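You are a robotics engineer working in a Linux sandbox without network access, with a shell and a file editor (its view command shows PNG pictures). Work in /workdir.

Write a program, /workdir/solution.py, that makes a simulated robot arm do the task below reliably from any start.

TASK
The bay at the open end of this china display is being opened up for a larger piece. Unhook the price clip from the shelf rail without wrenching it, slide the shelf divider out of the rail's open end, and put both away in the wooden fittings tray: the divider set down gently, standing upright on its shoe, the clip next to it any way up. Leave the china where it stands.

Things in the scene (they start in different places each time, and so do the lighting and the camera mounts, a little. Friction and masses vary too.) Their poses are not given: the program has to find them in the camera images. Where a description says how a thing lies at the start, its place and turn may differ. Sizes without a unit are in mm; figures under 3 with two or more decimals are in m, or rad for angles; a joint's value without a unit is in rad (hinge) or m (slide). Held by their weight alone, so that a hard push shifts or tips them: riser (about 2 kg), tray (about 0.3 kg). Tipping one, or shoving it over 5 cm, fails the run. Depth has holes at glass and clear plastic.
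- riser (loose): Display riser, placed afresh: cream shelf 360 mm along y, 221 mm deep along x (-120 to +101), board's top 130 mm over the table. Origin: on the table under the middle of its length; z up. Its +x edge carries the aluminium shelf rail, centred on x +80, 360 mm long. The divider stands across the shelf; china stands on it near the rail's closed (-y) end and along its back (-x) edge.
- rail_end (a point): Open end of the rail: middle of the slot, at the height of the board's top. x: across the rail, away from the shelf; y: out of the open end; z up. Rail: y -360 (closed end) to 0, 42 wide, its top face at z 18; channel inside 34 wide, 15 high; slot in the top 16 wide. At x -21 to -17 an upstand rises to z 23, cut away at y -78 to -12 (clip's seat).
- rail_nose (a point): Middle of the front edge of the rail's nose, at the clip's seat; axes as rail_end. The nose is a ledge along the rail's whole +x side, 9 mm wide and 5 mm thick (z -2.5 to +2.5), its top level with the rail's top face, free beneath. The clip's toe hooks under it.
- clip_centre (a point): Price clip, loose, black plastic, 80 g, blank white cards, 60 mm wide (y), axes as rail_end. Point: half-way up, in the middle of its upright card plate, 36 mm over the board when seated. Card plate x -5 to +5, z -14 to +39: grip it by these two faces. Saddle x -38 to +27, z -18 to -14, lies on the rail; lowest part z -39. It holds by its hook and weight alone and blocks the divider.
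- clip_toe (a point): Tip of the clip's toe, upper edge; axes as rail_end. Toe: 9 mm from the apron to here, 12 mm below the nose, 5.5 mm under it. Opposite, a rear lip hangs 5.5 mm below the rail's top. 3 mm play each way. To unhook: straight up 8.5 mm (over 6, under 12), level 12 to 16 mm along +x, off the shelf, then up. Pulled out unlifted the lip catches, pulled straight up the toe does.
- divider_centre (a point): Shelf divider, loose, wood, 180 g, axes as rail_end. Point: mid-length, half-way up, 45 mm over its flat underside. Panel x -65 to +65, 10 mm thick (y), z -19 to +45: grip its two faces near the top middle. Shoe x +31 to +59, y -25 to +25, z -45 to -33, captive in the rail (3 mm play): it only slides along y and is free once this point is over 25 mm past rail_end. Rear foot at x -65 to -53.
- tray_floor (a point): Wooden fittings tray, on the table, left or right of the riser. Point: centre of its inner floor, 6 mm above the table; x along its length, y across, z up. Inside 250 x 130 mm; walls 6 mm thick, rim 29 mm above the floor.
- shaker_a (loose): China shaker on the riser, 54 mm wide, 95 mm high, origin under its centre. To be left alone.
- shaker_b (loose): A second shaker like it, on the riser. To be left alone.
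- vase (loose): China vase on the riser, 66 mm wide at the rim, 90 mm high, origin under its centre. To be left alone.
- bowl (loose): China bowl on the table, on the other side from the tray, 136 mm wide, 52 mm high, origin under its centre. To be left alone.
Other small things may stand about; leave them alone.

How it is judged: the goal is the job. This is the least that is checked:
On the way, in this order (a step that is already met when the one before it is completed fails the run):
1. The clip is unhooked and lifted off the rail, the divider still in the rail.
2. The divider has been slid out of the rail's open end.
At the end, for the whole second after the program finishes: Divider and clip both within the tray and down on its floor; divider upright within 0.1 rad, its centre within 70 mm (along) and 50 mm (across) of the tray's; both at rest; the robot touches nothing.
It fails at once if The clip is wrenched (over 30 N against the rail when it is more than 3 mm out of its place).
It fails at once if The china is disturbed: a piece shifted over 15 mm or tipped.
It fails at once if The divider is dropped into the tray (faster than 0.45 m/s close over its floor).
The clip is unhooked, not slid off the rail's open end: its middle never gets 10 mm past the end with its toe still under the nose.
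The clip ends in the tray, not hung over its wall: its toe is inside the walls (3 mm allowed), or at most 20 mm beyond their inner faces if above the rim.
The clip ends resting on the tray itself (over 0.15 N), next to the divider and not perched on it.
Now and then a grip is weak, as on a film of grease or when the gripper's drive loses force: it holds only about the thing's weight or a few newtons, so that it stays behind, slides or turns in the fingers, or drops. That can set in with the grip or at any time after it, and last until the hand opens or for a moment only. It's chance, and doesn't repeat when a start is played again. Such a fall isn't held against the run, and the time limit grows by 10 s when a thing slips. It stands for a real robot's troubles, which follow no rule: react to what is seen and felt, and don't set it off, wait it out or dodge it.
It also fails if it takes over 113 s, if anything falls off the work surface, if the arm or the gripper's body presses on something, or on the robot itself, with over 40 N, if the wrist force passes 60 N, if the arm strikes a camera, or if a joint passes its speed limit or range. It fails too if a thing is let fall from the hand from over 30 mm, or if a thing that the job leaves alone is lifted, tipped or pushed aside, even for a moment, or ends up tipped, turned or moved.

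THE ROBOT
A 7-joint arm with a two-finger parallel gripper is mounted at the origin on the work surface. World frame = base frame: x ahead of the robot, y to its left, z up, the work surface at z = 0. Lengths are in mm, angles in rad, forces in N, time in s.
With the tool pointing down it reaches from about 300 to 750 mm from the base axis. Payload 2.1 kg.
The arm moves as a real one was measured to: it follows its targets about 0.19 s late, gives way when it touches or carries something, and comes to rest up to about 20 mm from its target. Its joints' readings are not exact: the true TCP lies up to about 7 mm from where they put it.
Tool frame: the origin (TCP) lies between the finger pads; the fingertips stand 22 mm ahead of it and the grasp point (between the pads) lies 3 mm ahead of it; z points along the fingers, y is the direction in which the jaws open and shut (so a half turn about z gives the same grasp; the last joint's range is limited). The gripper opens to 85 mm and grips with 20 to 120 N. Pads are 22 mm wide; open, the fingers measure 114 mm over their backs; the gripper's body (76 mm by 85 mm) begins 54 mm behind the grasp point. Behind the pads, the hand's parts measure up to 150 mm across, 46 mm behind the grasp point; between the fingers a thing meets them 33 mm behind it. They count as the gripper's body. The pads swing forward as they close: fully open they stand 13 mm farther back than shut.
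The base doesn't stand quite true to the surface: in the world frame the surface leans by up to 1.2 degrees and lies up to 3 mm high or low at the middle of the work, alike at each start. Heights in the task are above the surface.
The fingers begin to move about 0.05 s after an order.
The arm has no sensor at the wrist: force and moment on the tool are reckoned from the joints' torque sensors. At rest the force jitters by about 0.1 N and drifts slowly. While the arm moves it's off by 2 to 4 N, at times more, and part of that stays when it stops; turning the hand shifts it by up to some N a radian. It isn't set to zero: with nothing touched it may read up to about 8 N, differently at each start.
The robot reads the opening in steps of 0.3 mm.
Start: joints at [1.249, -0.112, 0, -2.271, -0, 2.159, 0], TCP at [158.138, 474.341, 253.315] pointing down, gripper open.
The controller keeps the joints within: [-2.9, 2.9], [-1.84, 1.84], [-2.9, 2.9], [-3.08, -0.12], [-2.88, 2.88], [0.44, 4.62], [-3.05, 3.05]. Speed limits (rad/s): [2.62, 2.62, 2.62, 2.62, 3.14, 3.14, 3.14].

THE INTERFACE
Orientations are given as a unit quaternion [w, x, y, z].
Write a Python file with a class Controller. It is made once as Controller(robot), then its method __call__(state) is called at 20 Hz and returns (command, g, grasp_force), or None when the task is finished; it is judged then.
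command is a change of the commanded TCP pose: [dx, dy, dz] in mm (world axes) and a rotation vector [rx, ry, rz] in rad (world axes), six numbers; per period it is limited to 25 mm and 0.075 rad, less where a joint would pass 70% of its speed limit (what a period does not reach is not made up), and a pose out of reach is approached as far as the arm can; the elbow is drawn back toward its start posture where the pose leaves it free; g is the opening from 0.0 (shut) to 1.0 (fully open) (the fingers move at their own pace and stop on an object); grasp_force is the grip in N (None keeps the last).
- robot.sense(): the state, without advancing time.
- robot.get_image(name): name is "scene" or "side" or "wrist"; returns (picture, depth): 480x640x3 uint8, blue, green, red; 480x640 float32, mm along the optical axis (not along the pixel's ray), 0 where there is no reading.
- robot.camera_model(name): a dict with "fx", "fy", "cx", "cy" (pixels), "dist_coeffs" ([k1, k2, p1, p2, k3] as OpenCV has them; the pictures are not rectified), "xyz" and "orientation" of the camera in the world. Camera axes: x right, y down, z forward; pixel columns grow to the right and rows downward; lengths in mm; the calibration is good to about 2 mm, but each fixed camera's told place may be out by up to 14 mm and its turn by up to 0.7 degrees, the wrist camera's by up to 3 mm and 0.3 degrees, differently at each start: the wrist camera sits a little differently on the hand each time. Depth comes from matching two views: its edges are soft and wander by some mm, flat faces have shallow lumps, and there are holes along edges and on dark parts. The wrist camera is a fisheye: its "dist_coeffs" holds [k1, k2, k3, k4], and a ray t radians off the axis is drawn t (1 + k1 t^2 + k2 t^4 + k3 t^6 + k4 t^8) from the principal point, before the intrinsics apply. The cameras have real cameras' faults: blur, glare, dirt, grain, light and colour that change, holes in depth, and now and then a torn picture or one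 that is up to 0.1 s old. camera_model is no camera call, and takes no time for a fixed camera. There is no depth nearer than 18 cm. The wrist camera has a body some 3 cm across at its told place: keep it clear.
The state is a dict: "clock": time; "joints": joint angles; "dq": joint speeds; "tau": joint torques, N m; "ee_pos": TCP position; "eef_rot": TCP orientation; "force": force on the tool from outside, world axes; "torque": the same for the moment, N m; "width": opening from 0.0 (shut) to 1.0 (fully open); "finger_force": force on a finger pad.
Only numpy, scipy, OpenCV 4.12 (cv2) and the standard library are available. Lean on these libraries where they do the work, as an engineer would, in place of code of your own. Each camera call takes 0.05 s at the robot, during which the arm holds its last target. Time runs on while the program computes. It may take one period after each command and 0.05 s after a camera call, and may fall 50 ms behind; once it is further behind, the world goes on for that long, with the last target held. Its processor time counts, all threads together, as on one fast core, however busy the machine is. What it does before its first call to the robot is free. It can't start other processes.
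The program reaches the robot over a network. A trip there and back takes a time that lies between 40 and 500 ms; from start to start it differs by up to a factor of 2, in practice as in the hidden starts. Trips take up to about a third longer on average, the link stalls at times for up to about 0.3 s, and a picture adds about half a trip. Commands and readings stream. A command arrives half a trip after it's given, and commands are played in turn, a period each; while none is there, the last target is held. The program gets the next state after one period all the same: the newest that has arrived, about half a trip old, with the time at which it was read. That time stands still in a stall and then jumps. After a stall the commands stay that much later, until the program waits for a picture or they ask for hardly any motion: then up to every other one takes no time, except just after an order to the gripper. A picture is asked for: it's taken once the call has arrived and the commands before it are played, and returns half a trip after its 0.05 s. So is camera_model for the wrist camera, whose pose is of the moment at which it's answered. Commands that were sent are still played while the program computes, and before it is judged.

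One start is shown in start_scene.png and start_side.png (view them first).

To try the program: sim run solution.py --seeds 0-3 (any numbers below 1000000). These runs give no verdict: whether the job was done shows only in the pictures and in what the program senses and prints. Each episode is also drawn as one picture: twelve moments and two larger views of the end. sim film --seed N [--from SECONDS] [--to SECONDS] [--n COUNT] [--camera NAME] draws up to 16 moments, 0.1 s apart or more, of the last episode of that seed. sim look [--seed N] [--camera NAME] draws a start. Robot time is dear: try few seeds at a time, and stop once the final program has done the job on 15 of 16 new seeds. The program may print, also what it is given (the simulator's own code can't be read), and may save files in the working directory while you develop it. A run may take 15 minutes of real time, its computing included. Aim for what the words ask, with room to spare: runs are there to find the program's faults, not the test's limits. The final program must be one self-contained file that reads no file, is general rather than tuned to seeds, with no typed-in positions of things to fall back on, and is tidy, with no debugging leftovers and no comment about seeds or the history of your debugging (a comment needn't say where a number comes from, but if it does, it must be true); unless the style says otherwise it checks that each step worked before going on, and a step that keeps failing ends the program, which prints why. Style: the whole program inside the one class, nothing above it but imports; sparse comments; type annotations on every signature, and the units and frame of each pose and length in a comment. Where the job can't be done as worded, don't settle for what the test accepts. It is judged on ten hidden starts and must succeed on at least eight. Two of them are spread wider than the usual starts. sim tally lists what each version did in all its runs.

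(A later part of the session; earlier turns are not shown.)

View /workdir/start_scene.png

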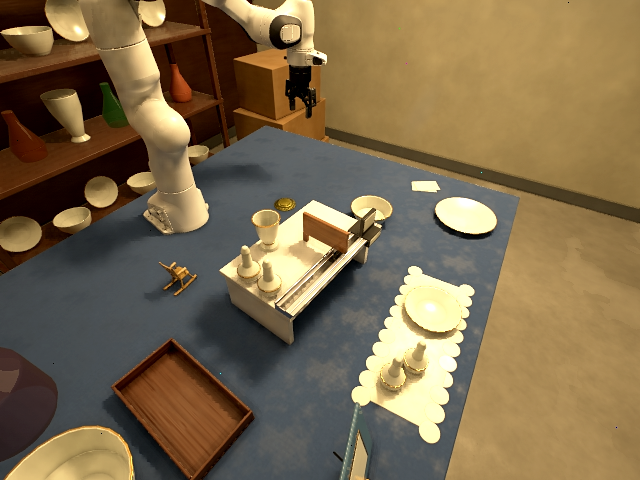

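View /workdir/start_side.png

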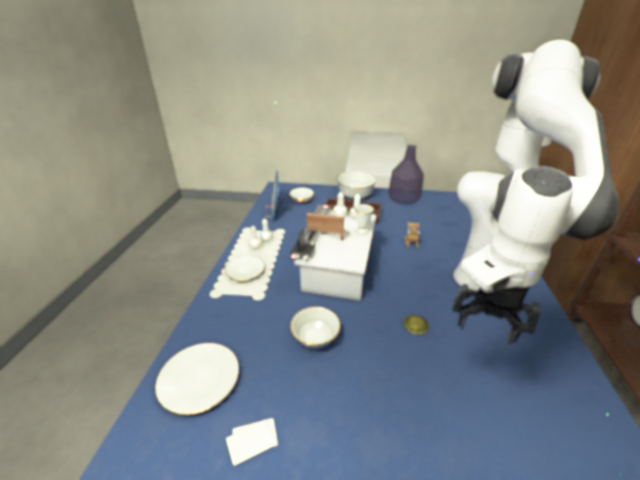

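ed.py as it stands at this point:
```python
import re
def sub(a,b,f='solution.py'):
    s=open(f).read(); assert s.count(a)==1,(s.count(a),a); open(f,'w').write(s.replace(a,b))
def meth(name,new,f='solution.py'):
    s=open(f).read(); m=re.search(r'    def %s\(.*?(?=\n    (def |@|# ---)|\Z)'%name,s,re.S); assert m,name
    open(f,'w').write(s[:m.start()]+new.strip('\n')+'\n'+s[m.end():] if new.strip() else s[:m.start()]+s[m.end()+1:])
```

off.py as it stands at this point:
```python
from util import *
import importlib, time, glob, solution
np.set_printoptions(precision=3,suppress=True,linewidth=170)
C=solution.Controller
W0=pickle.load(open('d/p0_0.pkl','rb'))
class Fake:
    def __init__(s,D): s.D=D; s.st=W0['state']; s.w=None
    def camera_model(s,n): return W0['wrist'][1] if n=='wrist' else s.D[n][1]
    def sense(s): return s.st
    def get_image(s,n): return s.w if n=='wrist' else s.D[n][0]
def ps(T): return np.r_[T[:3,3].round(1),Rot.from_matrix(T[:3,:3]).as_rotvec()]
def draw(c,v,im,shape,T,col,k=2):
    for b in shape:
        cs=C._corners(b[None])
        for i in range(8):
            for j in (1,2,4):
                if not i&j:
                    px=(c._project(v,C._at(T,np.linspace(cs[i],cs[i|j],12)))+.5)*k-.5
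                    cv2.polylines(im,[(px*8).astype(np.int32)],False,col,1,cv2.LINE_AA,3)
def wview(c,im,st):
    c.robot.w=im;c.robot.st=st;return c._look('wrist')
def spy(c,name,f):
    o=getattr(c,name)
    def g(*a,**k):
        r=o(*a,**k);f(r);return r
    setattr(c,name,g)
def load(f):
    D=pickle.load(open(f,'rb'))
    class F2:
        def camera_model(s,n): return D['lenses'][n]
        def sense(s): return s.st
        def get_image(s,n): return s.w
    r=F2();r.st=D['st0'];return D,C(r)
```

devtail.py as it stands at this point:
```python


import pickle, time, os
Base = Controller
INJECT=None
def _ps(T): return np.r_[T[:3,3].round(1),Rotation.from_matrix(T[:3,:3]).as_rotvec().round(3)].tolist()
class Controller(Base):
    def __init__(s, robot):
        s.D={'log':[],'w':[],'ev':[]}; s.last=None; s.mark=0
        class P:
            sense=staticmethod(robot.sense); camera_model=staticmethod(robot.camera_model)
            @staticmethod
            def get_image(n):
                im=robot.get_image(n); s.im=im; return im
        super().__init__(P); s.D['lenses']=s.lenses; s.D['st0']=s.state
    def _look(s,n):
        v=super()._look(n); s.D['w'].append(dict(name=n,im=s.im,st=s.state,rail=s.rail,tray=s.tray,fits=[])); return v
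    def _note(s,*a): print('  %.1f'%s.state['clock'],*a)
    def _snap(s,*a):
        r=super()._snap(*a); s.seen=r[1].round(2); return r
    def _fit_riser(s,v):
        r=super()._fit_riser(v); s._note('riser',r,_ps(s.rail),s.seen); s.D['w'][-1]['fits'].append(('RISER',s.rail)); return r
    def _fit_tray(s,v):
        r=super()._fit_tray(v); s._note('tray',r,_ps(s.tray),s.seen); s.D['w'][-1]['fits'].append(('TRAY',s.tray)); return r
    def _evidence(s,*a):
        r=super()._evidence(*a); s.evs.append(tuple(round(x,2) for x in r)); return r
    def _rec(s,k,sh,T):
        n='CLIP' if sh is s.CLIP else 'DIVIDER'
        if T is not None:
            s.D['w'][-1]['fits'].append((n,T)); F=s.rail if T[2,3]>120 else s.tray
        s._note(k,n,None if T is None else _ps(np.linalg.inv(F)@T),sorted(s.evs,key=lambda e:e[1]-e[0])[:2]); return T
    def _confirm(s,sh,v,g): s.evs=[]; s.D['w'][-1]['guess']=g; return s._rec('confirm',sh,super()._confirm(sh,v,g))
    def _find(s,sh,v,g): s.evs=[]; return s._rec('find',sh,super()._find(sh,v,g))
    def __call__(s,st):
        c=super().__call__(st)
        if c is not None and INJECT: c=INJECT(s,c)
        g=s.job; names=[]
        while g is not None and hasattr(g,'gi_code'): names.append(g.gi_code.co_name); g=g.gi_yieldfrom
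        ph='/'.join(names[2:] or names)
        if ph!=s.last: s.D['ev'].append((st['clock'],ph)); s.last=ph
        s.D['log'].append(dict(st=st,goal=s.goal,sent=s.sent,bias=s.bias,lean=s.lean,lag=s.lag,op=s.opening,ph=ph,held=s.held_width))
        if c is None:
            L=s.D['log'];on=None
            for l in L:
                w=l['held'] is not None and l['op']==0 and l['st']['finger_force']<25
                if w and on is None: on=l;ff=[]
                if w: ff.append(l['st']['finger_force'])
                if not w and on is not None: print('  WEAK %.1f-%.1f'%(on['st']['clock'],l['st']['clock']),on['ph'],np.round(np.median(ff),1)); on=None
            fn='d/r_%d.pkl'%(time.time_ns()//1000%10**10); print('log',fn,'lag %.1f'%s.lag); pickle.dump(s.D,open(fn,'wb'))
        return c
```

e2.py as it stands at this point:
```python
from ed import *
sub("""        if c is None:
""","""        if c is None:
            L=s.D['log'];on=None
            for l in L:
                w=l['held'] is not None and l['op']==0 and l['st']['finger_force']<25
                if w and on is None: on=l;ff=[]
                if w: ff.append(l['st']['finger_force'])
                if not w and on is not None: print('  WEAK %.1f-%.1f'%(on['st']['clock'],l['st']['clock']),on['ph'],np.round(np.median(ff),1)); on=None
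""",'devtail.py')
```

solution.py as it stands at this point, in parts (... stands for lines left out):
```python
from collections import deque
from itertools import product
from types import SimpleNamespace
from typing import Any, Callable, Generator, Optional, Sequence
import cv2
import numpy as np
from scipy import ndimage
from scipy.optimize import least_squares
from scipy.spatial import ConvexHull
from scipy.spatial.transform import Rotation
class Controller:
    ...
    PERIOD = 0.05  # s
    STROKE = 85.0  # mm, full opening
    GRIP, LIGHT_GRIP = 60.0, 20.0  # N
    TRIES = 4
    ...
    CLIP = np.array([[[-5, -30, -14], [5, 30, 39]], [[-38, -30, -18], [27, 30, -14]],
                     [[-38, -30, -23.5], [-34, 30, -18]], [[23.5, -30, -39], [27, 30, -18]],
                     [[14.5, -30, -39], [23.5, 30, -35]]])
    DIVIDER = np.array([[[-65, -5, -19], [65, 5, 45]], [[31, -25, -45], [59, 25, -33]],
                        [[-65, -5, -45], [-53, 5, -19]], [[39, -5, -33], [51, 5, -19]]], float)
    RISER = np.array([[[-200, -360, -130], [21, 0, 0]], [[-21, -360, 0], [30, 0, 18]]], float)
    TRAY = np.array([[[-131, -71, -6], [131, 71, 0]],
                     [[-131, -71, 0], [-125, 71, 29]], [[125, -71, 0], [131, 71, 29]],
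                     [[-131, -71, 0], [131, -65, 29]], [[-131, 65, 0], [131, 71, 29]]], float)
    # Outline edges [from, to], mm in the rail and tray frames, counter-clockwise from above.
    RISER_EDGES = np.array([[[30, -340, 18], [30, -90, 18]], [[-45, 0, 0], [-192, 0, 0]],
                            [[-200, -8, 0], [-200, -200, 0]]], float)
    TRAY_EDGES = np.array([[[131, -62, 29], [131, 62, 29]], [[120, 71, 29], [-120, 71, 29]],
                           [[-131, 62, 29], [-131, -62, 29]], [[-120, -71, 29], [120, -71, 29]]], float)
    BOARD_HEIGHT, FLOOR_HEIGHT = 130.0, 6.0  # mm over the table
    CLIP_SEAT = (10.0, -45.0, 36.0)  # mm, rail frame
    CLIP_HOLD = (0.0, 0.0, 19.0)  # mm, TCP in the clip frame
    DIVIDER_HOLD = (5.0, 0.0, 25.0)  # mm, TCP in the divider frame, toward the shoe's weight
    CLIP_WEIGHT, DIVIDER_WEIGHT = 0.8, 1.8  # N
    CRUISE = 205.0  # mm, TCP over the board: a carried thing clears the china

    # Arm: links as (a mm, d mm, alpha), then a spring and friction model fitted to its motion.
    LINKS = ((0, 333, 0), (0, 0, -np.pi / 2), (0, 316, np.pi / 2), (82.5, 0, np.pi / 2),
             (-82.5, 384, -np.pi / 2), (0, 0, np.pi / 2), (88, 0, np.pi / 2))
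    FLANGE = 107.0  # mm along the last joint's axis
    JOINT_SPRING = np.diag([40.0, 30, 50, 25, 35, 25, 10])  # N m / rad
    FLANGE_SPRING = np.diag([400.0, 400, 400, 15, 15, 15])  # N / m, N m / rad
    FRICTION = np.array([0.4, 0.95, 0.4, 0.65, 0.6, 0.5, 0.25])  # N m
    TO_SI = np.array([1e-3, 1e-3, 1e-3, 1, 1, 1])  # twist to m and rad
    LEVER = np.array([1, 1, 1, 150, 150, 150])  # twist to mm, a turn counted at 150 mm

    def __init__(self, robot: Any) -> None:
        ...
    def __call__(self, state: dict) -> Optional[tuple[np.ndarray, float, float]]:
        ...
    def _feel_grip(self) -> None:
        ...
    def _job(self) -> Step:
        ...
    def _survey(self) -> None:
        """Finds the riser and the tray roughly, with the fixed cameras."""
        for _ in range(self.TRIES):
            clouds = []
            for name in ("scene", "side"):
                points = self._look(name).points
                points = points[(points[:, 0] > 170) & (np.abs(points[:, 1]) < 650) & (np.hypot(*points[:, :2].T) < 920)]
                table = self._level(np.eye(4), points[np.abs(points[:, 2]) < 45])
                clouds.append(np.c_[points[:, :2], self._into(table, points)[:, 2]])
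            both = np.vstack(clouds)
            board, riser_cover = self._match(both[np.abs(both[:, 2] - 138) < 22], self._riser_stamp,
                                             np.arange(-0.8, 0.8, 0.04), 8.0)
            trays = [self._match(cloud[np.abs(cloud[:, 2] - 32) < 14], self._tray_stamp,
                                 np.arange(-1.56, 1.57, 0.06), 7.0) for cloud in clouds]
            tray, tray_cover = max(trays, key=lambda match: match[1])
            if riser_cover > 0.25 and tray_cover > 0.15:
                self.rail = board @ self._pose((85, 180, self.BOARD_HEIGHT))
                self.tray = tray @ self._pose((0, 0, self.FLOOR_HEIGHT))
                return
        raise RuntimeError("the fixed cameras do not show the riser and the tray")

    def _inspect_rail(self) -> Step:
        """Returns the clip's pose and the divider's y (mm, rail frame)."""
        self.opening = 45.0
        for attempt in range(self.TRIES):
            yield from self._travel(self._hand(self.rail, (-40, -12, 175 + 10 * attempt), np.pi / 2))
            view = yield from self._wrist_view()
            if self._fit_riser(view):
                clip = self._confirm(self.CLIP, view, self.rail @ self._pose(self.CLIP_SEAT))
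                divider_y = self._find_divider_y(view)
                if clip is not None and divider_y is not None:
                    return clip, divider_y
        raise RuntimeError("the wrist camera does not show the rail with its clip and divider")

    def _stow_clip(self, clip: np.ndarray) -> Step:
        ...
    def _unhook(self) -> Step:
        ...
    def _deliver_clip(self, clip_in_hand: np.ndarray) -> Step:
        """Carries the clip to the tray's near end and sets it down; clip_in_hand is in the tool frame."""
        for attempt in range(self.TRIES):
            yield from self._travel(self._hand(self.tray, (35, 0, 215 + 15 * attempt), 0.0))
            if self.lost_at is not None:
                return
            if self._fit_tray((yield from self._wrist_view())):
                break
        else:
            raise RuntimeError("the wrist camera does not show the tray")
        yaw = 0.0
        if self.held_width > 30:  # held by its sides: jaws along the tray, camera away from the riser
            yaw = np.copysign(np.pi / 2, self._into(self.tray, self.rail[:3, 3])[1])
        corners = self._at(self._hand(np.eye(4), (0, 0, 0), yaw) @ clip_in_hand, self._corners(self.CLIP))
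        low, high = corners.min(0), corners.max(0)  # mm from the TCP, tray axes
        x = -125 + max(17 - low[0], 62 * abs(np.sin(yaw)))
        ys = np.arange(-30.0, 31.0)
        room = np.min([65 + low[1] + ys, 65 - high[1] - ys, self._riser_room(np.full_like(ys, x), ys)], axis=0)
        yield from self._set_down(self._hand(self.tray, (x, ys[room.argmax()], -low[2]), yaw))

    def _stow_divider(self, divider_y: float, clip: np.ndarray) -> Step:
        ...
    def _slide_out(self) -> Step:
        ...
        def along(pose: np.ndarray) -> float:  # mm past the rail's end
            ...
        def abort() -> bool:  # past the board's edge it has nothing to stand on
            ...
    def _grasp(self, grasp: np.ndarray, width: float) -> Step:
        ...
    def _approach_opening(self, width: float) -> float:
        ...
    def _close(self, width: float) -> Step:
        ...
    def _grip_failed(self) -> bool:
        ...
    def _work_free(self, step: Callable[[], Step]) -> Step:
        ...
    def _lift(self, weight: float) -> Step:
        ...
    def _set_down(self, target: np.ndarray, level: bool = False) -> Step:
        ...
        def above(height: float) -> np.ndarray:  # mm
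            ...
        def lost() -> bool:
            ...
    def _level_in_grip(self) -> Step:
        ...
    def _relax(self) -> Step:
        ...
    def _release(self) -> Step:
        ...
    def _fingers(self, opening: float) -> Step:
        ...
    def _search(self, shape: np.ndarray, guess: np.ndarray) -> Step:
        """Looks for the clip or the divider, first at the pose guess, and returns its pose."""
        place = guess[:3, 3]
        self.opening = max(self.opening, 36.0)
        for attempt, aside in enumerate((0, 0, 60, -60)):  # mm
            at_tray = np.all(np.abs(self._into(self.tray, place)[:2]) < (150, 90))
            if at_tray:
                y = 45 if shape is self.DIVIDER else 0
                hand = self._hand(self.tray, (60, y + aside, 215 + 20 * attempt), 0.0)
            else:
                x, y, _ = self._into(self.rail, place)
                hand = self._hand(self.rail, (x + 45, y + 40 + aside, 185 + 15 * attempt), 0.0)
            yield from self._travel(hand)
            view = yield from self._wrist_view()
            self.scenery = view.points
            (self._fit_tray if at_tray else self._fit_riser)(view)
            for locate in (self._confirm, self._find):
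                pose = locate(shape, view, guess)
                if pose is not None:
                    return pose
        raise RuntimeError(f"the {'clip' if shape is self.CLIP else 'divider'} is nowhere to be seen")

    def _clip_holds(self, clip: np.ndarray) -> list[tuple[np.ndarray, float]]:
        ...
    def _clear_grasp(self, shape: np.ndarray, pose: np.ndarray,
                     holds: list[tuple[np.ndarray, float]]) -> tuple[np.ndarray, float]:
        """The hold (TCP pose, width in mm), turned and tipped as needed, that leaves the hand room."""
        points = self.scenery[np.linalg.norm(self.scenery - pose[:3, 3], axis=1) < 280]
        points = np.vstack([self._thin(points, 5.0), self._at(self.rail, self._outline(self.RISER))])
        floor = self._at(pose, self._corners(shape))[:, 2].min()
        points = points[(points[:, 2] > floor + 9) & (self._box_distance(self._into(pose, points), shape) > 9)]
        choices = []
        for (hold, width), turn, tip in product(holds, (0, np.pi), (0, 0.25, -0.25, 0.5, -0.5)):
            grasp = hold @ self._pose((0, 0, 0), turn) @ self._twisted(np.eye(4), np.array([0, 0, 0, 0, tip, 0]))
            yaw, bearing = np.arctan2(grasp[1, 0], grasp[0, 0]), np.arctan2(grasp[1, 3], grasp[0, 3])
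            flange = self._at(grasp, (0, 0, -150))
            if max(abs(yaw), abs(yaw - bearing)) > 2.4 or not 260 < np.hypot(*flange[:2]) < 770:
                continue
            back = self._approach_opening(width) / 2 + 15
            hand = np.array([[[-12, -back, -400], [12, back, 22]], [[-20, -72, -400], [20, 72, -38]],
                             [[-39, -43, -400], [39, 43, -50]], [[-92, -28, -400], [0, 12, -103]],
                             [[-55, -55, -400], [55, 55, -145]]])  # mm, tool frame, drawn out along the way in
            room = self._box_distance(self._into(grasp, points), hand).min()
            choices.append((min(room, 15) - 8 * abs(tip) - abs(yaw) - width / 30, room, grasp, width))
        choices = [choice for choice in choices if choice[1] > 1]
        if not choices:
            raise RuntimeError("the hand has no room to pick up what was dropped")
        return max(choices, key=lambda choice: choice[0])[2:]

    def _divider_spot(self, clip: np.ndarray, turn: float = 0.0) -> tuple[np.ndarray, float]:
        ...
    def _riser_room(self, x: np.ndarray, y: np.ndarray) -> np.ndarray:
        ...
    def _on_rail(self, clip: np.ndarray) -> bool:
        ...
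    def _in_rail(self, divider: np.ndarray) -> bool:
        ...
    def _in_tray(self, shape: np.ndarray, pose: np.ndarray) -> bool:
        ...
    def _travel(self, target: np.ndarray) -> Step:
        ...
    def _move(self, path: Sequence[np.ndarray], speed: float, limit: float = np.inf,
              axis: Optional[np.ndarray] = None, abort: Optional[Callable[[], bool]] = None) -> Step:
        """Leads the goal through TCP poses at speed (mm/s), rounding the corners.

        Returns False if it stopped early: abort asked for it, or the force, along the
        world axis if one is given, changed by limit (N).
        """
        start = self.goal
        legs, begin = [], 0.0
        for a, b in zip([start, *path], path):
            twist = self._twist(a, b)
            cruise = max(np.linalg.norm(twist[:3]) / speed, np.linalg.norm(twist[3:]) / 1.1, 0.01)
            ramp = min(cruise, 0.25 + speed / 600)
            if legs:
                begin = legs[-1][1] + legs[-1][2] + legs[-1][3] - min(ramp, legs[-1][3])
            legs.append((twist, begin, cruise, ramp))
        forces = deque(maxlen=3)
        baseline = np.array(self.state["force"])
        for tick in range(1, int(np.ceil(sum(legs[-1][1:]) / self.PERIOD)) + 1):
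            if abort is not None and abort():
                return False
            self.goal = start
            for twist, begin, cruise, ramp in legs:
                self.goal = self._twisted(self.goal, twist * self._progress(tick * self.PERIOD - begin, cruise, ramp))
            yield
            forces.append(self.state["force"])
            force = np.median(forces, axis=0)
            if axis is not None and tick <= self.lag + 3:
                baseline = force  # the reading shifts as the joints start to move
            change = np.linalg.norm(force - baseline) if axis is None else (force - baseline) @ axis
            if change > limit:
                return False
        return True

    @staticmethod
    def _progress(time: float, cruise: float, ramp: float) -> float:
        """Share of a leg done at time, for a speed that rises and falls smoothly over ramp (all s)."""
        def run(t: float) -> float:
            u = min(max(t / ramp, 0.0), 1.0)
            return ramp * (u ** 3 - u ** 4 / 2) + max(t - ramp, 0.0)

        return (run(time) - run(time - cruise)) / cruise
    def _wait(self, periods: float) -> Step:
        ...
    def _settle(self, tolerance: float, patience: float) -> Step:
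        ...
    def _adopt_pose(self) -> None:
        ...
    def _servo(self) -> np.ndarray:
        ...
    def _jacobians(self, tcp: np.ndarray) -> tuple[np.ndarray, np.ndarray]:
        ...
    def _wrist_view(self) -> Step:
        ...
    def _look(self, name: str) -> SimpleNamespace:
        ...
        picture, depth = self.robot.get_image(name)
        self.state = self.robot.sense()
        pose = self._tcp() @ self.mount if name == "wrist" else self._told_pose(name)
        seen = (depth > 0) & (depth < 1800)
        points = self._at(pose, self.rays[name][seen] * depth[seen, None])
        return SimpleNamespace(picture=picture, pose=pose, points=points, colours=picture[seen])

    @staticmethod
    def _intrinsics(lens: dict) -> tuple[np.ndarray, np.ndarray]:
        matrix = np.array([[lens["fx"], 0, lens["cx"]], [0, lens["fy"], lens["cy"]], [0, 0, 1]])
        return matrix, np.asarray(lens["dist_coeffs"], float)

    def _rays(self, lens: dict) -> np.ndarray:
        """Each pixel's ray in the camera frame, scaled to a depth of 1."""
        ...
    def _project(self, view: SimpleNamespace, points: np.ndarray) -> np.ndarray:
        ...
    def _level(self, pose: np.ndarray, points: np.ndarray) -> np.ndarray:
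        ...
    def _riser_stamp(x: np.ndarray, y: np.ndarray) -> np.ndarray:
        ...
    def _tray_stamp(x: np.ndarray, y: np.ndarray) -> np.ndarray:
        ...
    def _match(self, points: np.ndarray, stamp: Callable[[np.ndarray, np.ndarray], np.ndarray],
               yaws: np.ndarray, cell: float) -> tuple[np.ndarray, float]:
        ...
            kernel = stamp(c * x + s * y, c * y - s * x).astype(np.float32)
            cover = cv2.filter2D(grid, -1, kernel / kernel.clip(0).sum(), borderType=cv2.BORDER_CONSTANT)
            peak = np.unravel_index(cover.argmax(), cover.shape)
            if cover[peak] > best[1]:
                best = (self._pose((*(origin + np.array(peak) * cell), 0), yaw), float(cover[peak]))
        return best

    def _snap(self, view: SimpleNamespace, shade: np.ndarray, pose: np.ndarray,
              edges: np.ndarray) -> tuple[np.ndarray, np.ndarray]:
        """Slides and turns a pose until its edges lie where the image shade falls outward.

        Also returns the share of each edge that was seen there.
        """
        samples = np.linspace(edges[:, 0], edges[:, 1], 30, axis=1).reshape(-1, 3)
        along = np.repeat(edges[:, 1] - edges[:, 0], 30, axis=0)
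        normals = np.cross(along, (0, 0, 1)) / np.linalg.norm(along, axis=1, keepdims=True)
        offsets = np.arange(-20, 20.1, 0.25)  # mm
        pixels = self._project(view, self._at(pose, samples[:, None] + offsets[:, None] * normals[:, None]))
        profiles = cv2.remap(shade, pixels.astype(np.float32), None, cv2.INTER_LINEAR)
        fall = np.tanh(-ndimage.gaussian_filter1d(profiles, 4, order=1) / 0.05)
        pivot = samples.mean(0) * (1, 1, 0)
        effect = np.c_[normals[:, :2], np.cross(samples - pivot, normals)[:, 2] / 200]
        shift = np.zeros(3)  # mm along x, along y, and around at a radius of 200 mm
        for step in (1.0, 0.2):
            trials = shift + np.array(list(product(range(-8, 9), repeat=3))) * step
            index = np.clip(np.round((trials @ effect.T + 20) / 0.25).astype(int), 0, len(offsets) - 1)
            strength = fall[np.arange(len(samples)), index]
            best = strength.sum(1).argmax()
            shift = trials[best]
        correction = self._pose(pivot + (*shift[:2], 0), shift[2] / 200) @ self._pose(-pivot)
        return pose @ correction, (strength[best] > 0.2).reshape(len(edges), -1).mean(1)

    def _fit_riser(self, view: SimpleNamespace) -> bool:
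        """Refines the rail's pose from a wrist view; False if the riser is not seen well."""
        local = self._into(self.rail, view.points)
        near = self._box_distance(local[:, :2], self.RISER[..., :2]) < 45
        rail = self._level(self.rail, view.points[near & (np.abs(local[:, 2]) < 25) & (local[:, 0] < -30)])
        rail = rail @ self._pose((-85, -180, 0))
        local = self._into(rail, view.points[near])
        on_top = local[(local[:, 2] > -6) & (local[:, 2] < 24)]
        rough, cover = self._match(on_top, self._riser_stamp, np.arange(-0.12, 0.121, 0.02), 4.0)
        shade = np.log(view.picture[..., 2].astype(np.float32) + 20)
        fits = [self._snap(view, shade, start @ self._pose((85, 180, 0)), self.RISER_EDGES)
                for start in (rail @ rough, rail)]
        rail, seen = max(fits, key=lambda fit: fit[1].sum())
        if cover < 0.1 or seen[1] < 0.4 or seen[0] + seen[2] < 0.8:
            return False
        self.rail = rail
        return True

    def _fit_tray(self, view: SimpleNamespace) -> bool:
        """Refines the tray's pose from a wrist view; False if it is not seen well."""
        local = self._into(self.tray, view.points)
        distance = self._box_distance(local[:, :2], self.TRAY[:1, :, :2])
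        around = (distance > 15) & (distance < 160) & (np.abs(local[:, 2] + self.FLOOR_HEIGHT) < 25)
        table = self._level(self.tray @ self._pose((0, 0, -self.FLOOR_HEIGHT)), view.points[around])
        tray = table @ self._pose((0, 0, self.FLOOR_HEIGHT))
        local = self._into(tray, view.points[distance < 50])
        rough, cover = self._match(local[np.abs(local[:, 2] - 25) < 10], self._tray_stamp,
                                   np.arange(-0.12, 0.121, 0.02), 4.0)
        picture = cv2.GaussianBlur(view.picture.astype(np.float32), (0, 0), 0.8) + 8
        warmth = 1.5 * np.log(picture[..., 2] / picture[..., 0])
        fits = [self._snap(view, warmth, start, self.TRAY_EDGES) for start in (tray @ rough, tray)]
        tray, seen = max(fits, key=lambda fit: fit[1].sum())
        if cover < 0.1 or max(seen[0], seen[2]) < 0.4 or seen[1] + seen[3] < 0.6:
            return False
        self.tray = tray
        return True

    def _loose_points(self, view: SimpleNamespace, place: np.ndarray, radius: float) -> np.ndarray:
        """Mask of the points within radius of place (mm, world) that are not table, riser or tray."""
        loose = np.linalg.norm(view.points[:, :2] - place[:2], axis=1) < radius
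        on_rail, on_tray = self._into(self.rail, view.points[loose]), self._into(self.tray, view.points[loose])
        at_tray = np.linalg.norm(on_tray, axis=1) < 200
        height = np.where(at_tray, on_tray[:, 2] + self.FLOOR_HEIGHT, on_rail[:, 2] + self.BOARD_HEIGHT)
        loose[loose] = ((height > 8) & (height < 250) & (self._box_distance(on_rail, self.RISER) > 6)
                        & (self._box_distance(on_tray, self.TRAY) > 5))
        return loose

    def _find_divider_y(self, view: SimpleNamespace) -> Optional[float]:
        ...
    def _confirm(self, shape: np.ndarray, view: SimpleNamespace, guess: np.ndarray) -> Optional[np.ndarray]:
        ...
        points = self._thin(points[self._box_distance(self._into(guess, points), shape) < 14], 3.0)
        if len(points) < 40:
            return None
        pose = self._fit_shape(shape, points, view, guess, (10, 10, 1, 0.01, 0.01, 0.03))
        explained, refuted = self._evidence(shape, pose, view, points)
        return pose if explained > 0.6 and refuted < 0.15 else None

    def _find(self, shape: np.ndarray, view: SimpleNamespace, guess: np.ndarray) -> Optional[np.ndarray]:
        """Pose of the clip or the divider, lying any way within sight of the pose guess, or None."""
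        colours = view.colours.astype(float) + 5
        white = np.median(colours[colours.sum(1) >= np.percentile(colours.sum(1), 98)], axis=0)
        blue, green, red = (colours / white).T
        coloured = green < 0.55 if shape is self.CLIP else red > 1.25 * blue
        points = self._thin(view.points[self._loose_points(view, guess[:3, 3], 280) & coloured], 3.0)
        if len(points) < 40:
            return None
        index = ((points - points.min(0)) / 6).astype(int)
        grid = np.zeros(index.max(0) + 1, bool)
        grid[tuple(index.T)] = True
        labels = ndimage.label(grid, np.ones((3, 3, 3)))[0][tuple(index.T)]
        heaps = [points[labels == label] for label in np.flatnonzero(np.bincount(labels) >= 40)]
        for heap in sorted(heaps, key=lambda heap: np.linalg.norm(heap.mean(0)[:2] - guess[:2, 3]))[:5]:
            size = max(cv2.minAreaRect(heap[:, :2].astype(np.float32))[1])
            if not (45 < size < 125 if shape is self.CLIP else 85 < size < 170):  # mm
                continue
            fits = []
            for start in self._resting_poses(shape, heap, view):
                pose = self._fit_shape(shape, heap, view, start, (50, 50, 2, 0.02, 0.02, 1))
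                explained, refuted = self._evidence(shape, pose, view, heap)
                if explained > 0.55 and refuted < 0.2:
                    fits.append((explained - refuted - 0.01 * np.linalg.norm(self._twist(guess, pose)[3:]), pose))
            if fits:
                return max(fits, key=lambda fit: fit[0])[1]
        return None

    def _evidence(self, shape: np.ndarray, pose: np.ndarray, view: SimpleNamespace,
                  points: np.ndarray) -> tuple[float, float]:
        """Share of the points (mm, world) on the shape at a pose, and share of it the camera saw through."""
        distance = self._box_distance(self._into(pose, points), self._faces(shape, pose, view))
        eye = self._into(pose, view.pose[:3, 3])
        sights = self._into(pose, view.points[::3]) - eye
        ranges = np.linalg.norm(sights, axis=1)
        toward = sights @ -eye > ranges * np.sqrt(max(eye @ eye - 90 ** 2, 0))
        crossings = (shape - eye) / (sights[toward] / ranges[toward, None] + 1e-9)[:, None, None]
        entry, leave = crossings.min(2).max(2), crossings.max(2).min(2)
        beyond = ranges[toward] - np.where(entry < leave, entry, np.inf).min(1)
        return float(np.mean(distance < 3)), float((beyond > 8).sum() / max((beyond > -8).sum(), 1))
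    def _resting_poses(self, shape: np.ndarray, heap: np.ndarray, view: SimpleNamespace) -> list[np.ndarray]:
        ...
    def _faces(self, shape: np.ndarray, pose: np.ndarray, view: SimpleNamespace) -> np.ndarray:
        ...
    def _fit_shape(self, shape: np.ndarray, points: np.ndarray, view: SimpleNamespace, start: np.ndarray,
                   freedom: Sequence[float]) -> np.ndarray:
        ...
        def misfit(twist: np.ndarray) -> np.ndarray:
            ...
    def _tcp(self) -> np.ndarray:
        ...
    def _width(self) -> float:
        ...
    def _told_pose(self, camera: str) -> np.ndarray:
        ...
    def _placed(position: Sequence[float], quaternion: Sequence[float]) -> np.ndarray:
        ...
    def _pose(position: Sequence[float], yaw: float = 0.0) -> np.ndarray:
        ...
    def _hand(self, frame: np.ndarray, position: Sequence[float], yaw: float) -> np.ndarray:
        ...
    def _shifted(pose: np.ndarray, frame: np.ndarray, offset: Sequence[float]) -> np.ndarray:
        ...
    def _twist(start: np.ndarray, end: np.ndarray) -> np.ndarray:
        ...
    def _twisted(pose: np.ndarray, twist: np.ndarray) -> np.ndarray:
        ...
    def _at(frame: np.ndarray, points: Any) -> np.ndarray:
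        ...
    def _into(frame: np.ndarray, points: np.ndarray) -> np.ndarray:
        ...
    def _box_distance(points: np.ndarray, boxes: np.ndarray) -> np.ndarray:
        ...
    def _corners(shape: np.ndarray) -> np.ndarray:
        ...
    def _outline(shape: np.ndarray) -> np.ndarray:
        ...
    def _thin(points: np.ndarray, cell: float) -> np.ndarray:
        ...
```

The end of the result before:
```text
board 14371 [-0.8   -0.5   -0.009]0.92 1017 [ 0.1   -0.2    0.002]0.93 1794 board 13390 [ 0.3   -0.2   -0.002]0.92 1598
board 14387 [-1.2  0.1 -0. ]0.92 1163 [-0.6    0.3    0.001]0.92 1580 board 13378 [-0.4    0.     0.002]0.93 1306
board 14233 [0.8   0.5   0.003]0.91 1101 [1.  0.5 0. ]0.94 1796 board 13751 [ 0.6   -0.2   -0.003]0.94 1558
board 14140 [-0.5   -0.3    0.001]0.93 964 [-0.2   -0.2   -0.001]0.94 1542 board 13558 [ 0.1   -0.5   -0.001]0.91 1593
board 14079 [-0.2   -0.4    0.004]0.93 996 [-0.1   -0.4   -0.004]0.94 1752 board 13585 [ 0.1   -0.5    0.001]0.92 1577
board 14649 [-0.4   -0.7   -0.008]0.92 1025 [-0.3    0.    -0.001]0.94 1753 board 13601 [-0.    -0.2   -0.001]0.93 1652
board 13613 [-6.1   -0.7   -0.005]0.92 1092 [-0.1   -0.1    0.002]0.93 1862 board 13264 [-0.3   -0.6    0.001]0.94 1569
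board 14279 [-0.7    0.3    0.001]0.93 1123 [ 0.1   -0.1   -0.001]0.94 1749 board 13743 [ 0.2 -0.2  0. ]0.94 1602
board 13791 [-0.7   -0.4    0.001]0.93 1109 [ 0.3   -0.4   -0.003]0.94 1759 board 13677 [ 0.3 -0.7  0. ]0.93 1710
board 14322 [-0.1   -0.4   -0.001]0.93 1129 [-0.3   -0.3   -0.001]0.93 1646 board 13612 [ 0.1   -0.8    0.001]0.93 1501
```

```bash
cd /workdir; cat > e4.py <<'E'
from ed import *
s=open('solution.py').read()
a=s.index("    TRAY_EDGES");b=s.index("    BOARD_HEIGHT, FLOOR");s=s[:a]+s[b:];open('solution.py','w').write(s)
sub("mm in the rail and tray frames, counter","mm in the rail frame, counter")
sub("# Outline edges","# The riser's outline edges")
sub("DIVIDER_HOLD = (5.0,","DIVIDER_HOLD = (7.0,")
meth('_fit_tray','''
    def _fit_tray(self, view: SimpleNamespace) -> bool:
        """Refines the tray's pose from a wrist view; False if it is not seen well."""
        local = self._into(self.tray, view.points)
        distance = self._box_distance(local[:, :2], self.TRAY[:1, :, :2])
        around = (distance > 15) & (distance < 160) & (np.abs(local[:, 2] + self.FLOOR_HEIGHT) < 25)
        table = self._level(self.tray @ self._pose((0, 0, -self.FLOOR_HEIGHT)), view.points[around])
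        tray = table @ self._pose((0, 0, self.FLOOR_HEIGHT))
        points, walls = self._thin(view.points[distance < 55], 2.5), self.TRAY[1:]
        local = self._into(tray, points)
        tray = tray @ self._match(local[np.abs(local[:, 2] - 25) < 10], self._tray_stamp,
                                  np.arange(-0.2, 0.21, 0.025), 4.0)[0]
        for band in (9, 5):  # mm
            on_walls = points[(self._box_distance(self._into(tray, points), walls) < band) & (local[:, 2] > 10)]
            if len(on_walls) < 200:
                return False
            tray = self._fit_shape(walls, on_walls, view, tray, (20, 20, 0.1, 0.0005, 0.0005, 0.1))
        local = self._into(tray, on_walls)
        ends, sides = ((self._box_distance(local, pair) < 2).sum() for pair in (walls[:2], walls[2:]))
        if ends < 80 or sides < 150:
            return False
        self.tray = tray
        return True
''')
meth('_fit_riser','''
    def _fit_riser(self, view: SimpleNamespace) -> bool:
        """Refines the rail's pose from a wrist view; False if the riser is not seen well."""
        local = self._into(self.rail, view.points)
        near = self._box_distance(local[:, :2], self.RISER[..., :2]) < 60
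        rail = self._level(self.rail, view.points[near & (np.abs(local[:, 2]) < 25) & (local[:, 0] < -30)])
        middle = rail @ self._pose(-self.RAIL_END)
        local = self._into(middle, view.points[near])
        rough, cover = self._match(local[(local[:, 2] > -6) & (local[:, 2] < 24)], self._riser_stamp,
                                   np.arange(-0.2, 0.21, 0.025), 4.0)
        shade = np.log(view.picture[..., 2].astype(np.float32) + 20)
        fits = [self._snap(view, shade, start) for start in (middle @ rough @ self._pose(self.RAIL_END), rail)]
        rail, (nose, end, back) = max(fits, key=lambda fit: fit[1].sum())
        if cover < 0.1 or end < 0.4 or nose + back < 0.8:
            return False
        self.rail = rail
        return True
''')
sub("    CLIP_SEAT =","    RAIL_END = np.array([85.0, 180, 0])  # mm from the middle of the riser's top, nose included\n    CLIP_SEAT =")
sub("board @ self._pose((85, 180, self.BOARD_HEIGHT))","board @ self._pose(self.RAIL_END + (0, 0, self.BOARD_HEIGHT))")
sub('''shade: np.ndarray, pose: np.ndarray,
              edges: np.ndarray) -> tuple[np.ndarray, np.ndarray]:
        """Slides and turns a pose until its edges lie where the image shade falls outward.''','''shade: np.ndarray, pose: np.ndarray) -> tuple[np.ndarray, np.ndarray]:
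        """Slides and turns the rail's pose until the riser's edges lie where the image shade falls outward.''')
sub("        samples = np.linspace(edges","        edges = self.RISER_EDGES\n        samples = np.linspace(edges")
meth('_find','''
    def _find(self, shape: np.ndarray, view: SimpleNamespace, guess: np.ndarray) -> Optional[np.ndarray]:
        """Pose of the clip or the divider, lying any way within sight of the pose guess, or None."""
        loose = self._loose_points(view, guess[:3, 3], 300)
        colours = view.colours.astype(float) + 5
        white = np.median(colours[colours.sum(1) >= np.percentile(colours.sum(1), 98)], axis=0)
        blue, green, red = (colours / white).T
        coloured = green < 0.5 if shape is self.CLIP else red > 1.25 * blue  # parts it from what it touches
        shortest, longest = (45, 115) if shape is self.CLIP else (85, 170)  # mm, seen from above
        found, best = None, 0.6
        for mask in (loose, loose & coloured):
            heaps = [heap for heap in self._heaps(view.points[mask])
                     if shortest < max(cv2.minAreaRect(heap[:, :2].astype(np.float32))[1]) < longest]
            for heap in sorted(heaps, key=lambda heap: np.linalg.norm(heap.mean(0)[:2] - guess[:2, 3]))[:5]:
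                for start in self._resting_poses(shape, heap, view):
                    pose = self._fit_shape(shape, heap, view, start, (50, 50, 2, 0.02, 0.02, 1))
                    explained, refuted = self._evidence(shape, pose, view, heap)
                    score = explained - refuted - 0.01 * np.linalg.norm(self._twist(guess, pose)[3:])
                    if score > best:
                        found, best = pose, score
                if best > 0.8:
                    return found
        return found

    def _heaps(self, points: np.ndarray) -> list[np.ndarray]:
        """Points (mm, world), thinned and parted into connected heaps."""
        if len(points) == 0:
            return []
        points = self._thin(points, 3.0)
        index = ((points - points.min(0)) / 6).astype(int)
        grid = np.zeros(index.max(0) + 1, bool)
        grid[tuple(index.T)] = True
        labels = ndimage.label(grid, np.ones((3, 3, 3)))[0][tuple(index.T)]
        return [points[labels == label] for label in np.flatnonzero(np.bincount(labels) >= 100)]
''')
sub("""                y = 45 if shape is self.DIVIDER else 0
                hand = self._hand(self.tray, (60, y + aside, 215 + 20 * attempt), 0.0)""","""                y = min(self._into(self.tray, place)[1] + 30, 35) if shape is self.DIVIDER else 0
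                hand = self._hand(self.tray, (60, y + aside, 230 + 20 * attempt), 0.0)""")
sub("(35, 0, 215 + 15 * attempt)","(35, 0, 230 + 15 * attempt)")
sub("""            self.goal = start
            for twist, begin, cruise, ramp in legs:
                self.goal = self._twisted(self.goal, twist * self._progress(tick * self.PERIOD - begin, cruise, ramp))
""","""            goal = start
            for twist, begin, cruise, ramp in legs:
                goal = self._twisted(goal, twist * self._progress(tick * self.PERIOD - begin, cruise, ramp))
            self.goal = self._within_reach(goal)
""")
sub("""    @staticmethod
    def _progress""","""    def _within_reach(self, pose: np.ndarray) -> np.ndarray:
        \"\"\"The TCP pose, drawn in toward the base as far as keeps the elbow bent.\"\"\"
        wrist = self._at(pose, self.WRIST)
        radius = np.hypot(*wrist[:2])
        reach = self.LINKS[6][0] + np.sqrt(self.STRETCH ** 2 - (wrist[2] - self.LINKS[0][1]) ** 2)
        return self._shifted(pose, np.eye(4), np.r_[wrist[:2], 0] * min(0.0, reach / radius - 1))

    @staticmethod
    def _progress""")
sub("    JOINT_SPRING =","""    WRIST = (0.0, 0.0, -258.4)  # mm, origin of the last joint in the tool frame
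    STRETCH = 700.0  # mm, most that is asked from shoulder to wrist
    JOINT_SPRING =""")
sub("""            flange = self._at(grasp, (0, 0, -150))
            if max(abs(yaw), abs(yaw - bearing)) > 2.4 or not 260 < np.hypot(*flange[:2]) < 770:
""","""            reachable = np.allclose(self._within_reach(grasp), grasp) and np.hypot(*grasp[:2, 3]) > 250
            if max(abs(yaw), abs(yaw - bearing)) > 2.4 or not reachable:
""")
sub("""    def _snap(s,*a):
        r=super()._snap(*a); s.seen=r[1].round(2); return r""","""    def _snap(s,*a):
        r=super()._snap(*a); s.seen=max(s.seen,r[1].round(2).tolist(),key=sum); return r""",'devtail.py')
sub("        r=super()._fit_riser(v)","        s.seen=[0]; r=super()._fit_riser(v)",'devtail.py')
sub("_ps(s.tray),s.seen)","_ps(s.tray))",'devtail.py')
E
python3 e4.py; cat > t3.py <<'E'
from off import *
for f in sorted(glob.glob('d/r_*')):
    D,c=load(f);row=[]
    for w in D['w']:
        if w['name']!='wrist':continue
        v=wview(c,w['im'],w['st']);n,T=w['fits'][0];c.rail,c.tray=w['rail'],w['tray']
        ok=(c._fit_riser if n=='RISER' else c._fit_tray)(v);P=c.rail if n=='RISER' else c.tray
        out=[n[0],int(ok),ps(np.linalg.inv(T)@P)[[0,1]]]
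        for sh,nm in ((c.CLIP,'CLIP'),(c.DIVIDER,'DIVIDER')):
            ev=[];o=C._evidence
            def g(s_,p,vv,pts): r=o(c,s_,p,vv,pts);ev.append((round(r[0]-r[1],2),c._into(P,p[:3,3]).round().tolist()));return r
            c._evidence=g;t=time.process_time();r=c._find(sh,v,P@c._pose((-60,-150 if n=='RISER' else 0,40)))
            out+=[nm[0],'Y' if r is not None else 'n',max(ev,default=None),'%.1fs'%(time.process_time()-t)]
        print(*out)
E
OMP_NUM_THREADS=1 OPENBLAS_NUM_THREADS=1 python3 t3.py
```

```text
R 1 [-0.1 -0.3] C Y (0.99, [9.0, -43.0, 36.0]) 0.5s D Y (0.89, [-45.0, -222.0, 43.0]) 0.4s
T 1 [-0.9 -0.4] C n (0.23, [20.0, 169.0, 164.0]) 1.4s D n (-0.09, [-74.0, -270.0, 40.0]) 0.6s
T 1 [ 0.1 -0.1] C Y (0.89, [-77.0, -1.0, 33.0]) 0.5s D n (0.07, [-63.0, 122.0, 178.0]) 0.9s
R 1 [0. 0.] C n (0.48, [-175.0, -255.0, 38.0]) 2.4s D Y (0.89, [-42.0, -221.0, 45.0]) 0.5s
T 1 [ 0.1 -0.3] C Y (0.88, [-77.0, -1.0, 33.0]) 0.5s D Y (0.88, [37.0, 13.0, 45.0]) 0.3s
R 1 [ 0.3 -0.3] C Y (0.96, [10.0, -45.0, 36.0]) 0.9s D Y (0.9, [-46.0, -150.0, 41.0]) 0.5s
T 1 [-1.1  0.1] C n (0.32, [-264.0, -151.0, 20.0]) 1.0s D n None 0.1s
T 1 [-0.5  0.3] C Y (0.9, [-73.0, 1.0, 34.0]) 0.5s D n (-0.66, [152.0, 187.0, 51.0]) 0.4s
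R 1 [-0.  0.] C n (0.22, [-139.0, -327.0, 28.0]) 1.1s D Y (0.92, [-45.0, -150.0, 45.0]) 0.3s
T 1 [-0.2 -0. ] C Y (0.89, [-73.0, 1.0, 34.0]) 0.3s D Y (0.89, [46.0, -19.0, 45.0]) 0.3s
R 1 [-0.2  0. ] C Y (0.97, [10.0, -44.0, 36.0]) 0.3s D Y (0.83, [-44.0, -216.0, 39.0]) 0.2s
T 1 [0.9 0.4] C n None 0.1s D n (0.45, [142.0, 159.0, 5.0]) 0.3s
T 1 [1.1 0.5] C Y (0.9, [-76.0, 6.0, 34.0]) 0.3s D n (0.1, [167.0, 153.0, 3.0]) 0.3s
R 1 [-0.  0.] C n (0.18, [-125.0, 89.0, -102.0]) 1.4s D Y (0.93, [-44.0, -216.0, 45.0]) 0.3s
T 1 [ 0.6 -0.5] C Y (0.89, [-75.0, 7.0, 34.0]) 0.3s D Y (0.89, [40.0, -11.0, 45.0]) 0.3s
R 1 [0. 0.] C Y (0.98, [10.0, -44.0, 36.0]) 0.6s D Y (0.9, [-46.0, -184.0, 42.0]) 0.2s
T 1 [-0.1 -0.7] C n (-0.02, [-37.0, 160.0, 162.0]) 0.6s D n (0.35, [112.0, -193.0, 14.0]) 0.8s
T 1 [-0.2 -0.2] C Y (0.91, [-76.0, 4.0, 34.0]) 0.3s D n (0.26, [120.0, -191.0, 14.0]) 0.5s
R 1 [ 0. -0.] C n (0.3, [157.0, -22.0, -102.0]) 0.9s D Y (0.92, [-46.0, -184.0, 45.0]) 0.2s
T 1 [ 0.1 -0.6] C Y (0.9, [-76.0, 4.0, 34.0]) 0.3s D Y (0.93, [39.0, -14.0, 45.0]) 0.3s
R 1 [ 0.1 -0. ] C Y (0.98, [9.0, -44.0, 36.0]) 0.6s D Y (0.91, [-45.0, -175.0, 43.0]) 0.3s
T 1 [-0.2 -0.3] C n (-0.12, [125.0, -217.0, 12.0]) 0.3s D n (0.29, [142.0, -202.0, 11.0]) 0.2s
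T 1 [-0.1 -0.4] C Y (0.9, [-77.0, 2.0, 34.0]) 0.3s D n (0.44, [147.0, -195.0, 15.0]) 0.7s
R 1 [0. 0.] C n (-0.11, [-91.0, -332.0, 46.0]) 0.8s D Y (0.91, [-47.0, -175.0, 45.0]) 0.3s
T 1 [ 0.1 -0.4] C Y (0.86, [-78.0, 2.0, 33.0]) 0.3s D Y (0.89, [39.0, -21.0, 45.0]) 0.3s
R 1 [0.1 0.2] C Y (0.98, [9.0, -43.0, 36.0]) 0.3s D Y (0.89, [-45.0, -215.0, 44.0]) 0.3s
T 1 [-0.5 -0.7] C n (0.35, [-254.0, -157.0, 20.0]) 0.3s D n None 0.0s
T 1 [-0.1 -0. ] C Y (0.92, [-75.0, 0.0, 34.0]) 0.3s D n None 0.0s
R 1 [0. 0.] C n (-0.02, [-60.0, -326.0, 28.0]) 1.0s D Y (0.9, [-44.0, -214.0, 45.0]) 0.5s
T 1 [-0.  -0.1] C Y (0.91, [-74.0, 0.0, 33.0]) 0.5s D Y (0.86, [44.0, 20.0, 45.0]) 0.4s
R 1 [0. 0.] C Y (0.95, [10.0, -46.0, 36.0]) 1.3s D Y (0.89, [-47.0, -153.0, 42.0]) 0.5s
T 1 [-6.1 -0.7] C n None 0.1s D n None 0.1s
T 1 [-0.2 -0.1] C Y (0.92, [-68.0, -9.0, 34.0]) 0.5s D n None 0.1s
R 1 [0. 0.] C n (0.03, [-125.0, -332.0, 45.0]) 1.7s D Y (0.88, [-41.0, -153.0, 45.0]) 0.5s
T 1 [-0.2 -0.5] C Y (0.84, [-69.0, -9.0, 34.0]) 0.5s D Y (0.86, [43.0, 6.0, 45.0]) 0.4s
R 1 [0. 0.] C Y (0.97, [10.0, -44.0, 36.0]) 0.5s D Y (0.92, [-45.0, -190.0, 44.0]) 0.5s
T 1 [-0.4  0.4] C n (0.43, [-160.0, -164.0, 20.0]) 0.5s D n None 0.1s
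T 1 [-0.  -0.1] C Y (0.91, [-75.0, -11.0, 34.0]) 0.5s D n None 0.1s
R 1 [0.  0.1] C Y (0.96, [-273.0, 82.0, -90.0]) 2.7s D Y (0.88, [-44.0, -190.0, 45.0]) 0.4s
T 1 [ 0.2 -0.2] C Y (0.88, [-74.0, -10.0, 33.0]) 0.5s D Y (0.86, [39.0, 15.0, 45.0]) 0.4s
R 1 [-0.1  0.1] C Y (0.96, [10.0, -44.0, 36.0]) 0.5s D Y (0.85, [-45.0, -192.0, 39.0]) 0.3s
T 1 [-0.5 -0.4] C n (0.16, [13.0, 182.0, 158.0]) 0.5s D n (-0.16, [-9.0, 192.0, 144.0]) 0.2s
T 1 [ 0.5 -0.3] C Y (0.92, [-77.0, -5.0, 34.0]) 0.3s D n (-0.08, [-49.0, -123.0, 39.0]) 0.3s
R 1 [0. 0.] C n (0.12, [-125.0, -332.0, 46.0]) 1.0s D Y (0.91, [-43.0, -192.0, 45.0]) 0.3s
T 1 [ 0.2 -0.6] C Y (0.82, [-76.0, -5.0, 33.0]) 0.3s D Y (0.88, [35.0, 17.0, 45.0]) 0.2s
R 1 [0. 0.] C Y (0.98, [9.0, -43.0, 36.0]) 0.6s D Y (0.88, [-45.0, -188.0, 40.0]) 0.3s
T 1 [-0.2 -0.3] C n (-0.14, [111.0, -238.0, 19.0]) 0.5s D n (0.2, [87.0, -244.0, 15.0]) 0.8s
T 1 [-0.3 -0.3] C Y (0.91, [-77.0, -1.0, 33.0]) 0.3s D n (0.01, [113.0, -225.0, 12.0]) 0.6s
R 1 [0. 0.] C n (-0.33, [-164.0, -250.0, 53.0]) 0.4s D Y (0.93, [-46.0, -188.0, 45.0]) 0.4s
T 1 [-0.  -0.9] C Y (0.89, [-77.0, -1.0, 34.0]) 0.3s D Y (0.92, [40.0, -22.0, 45.0]) 0.3s
```

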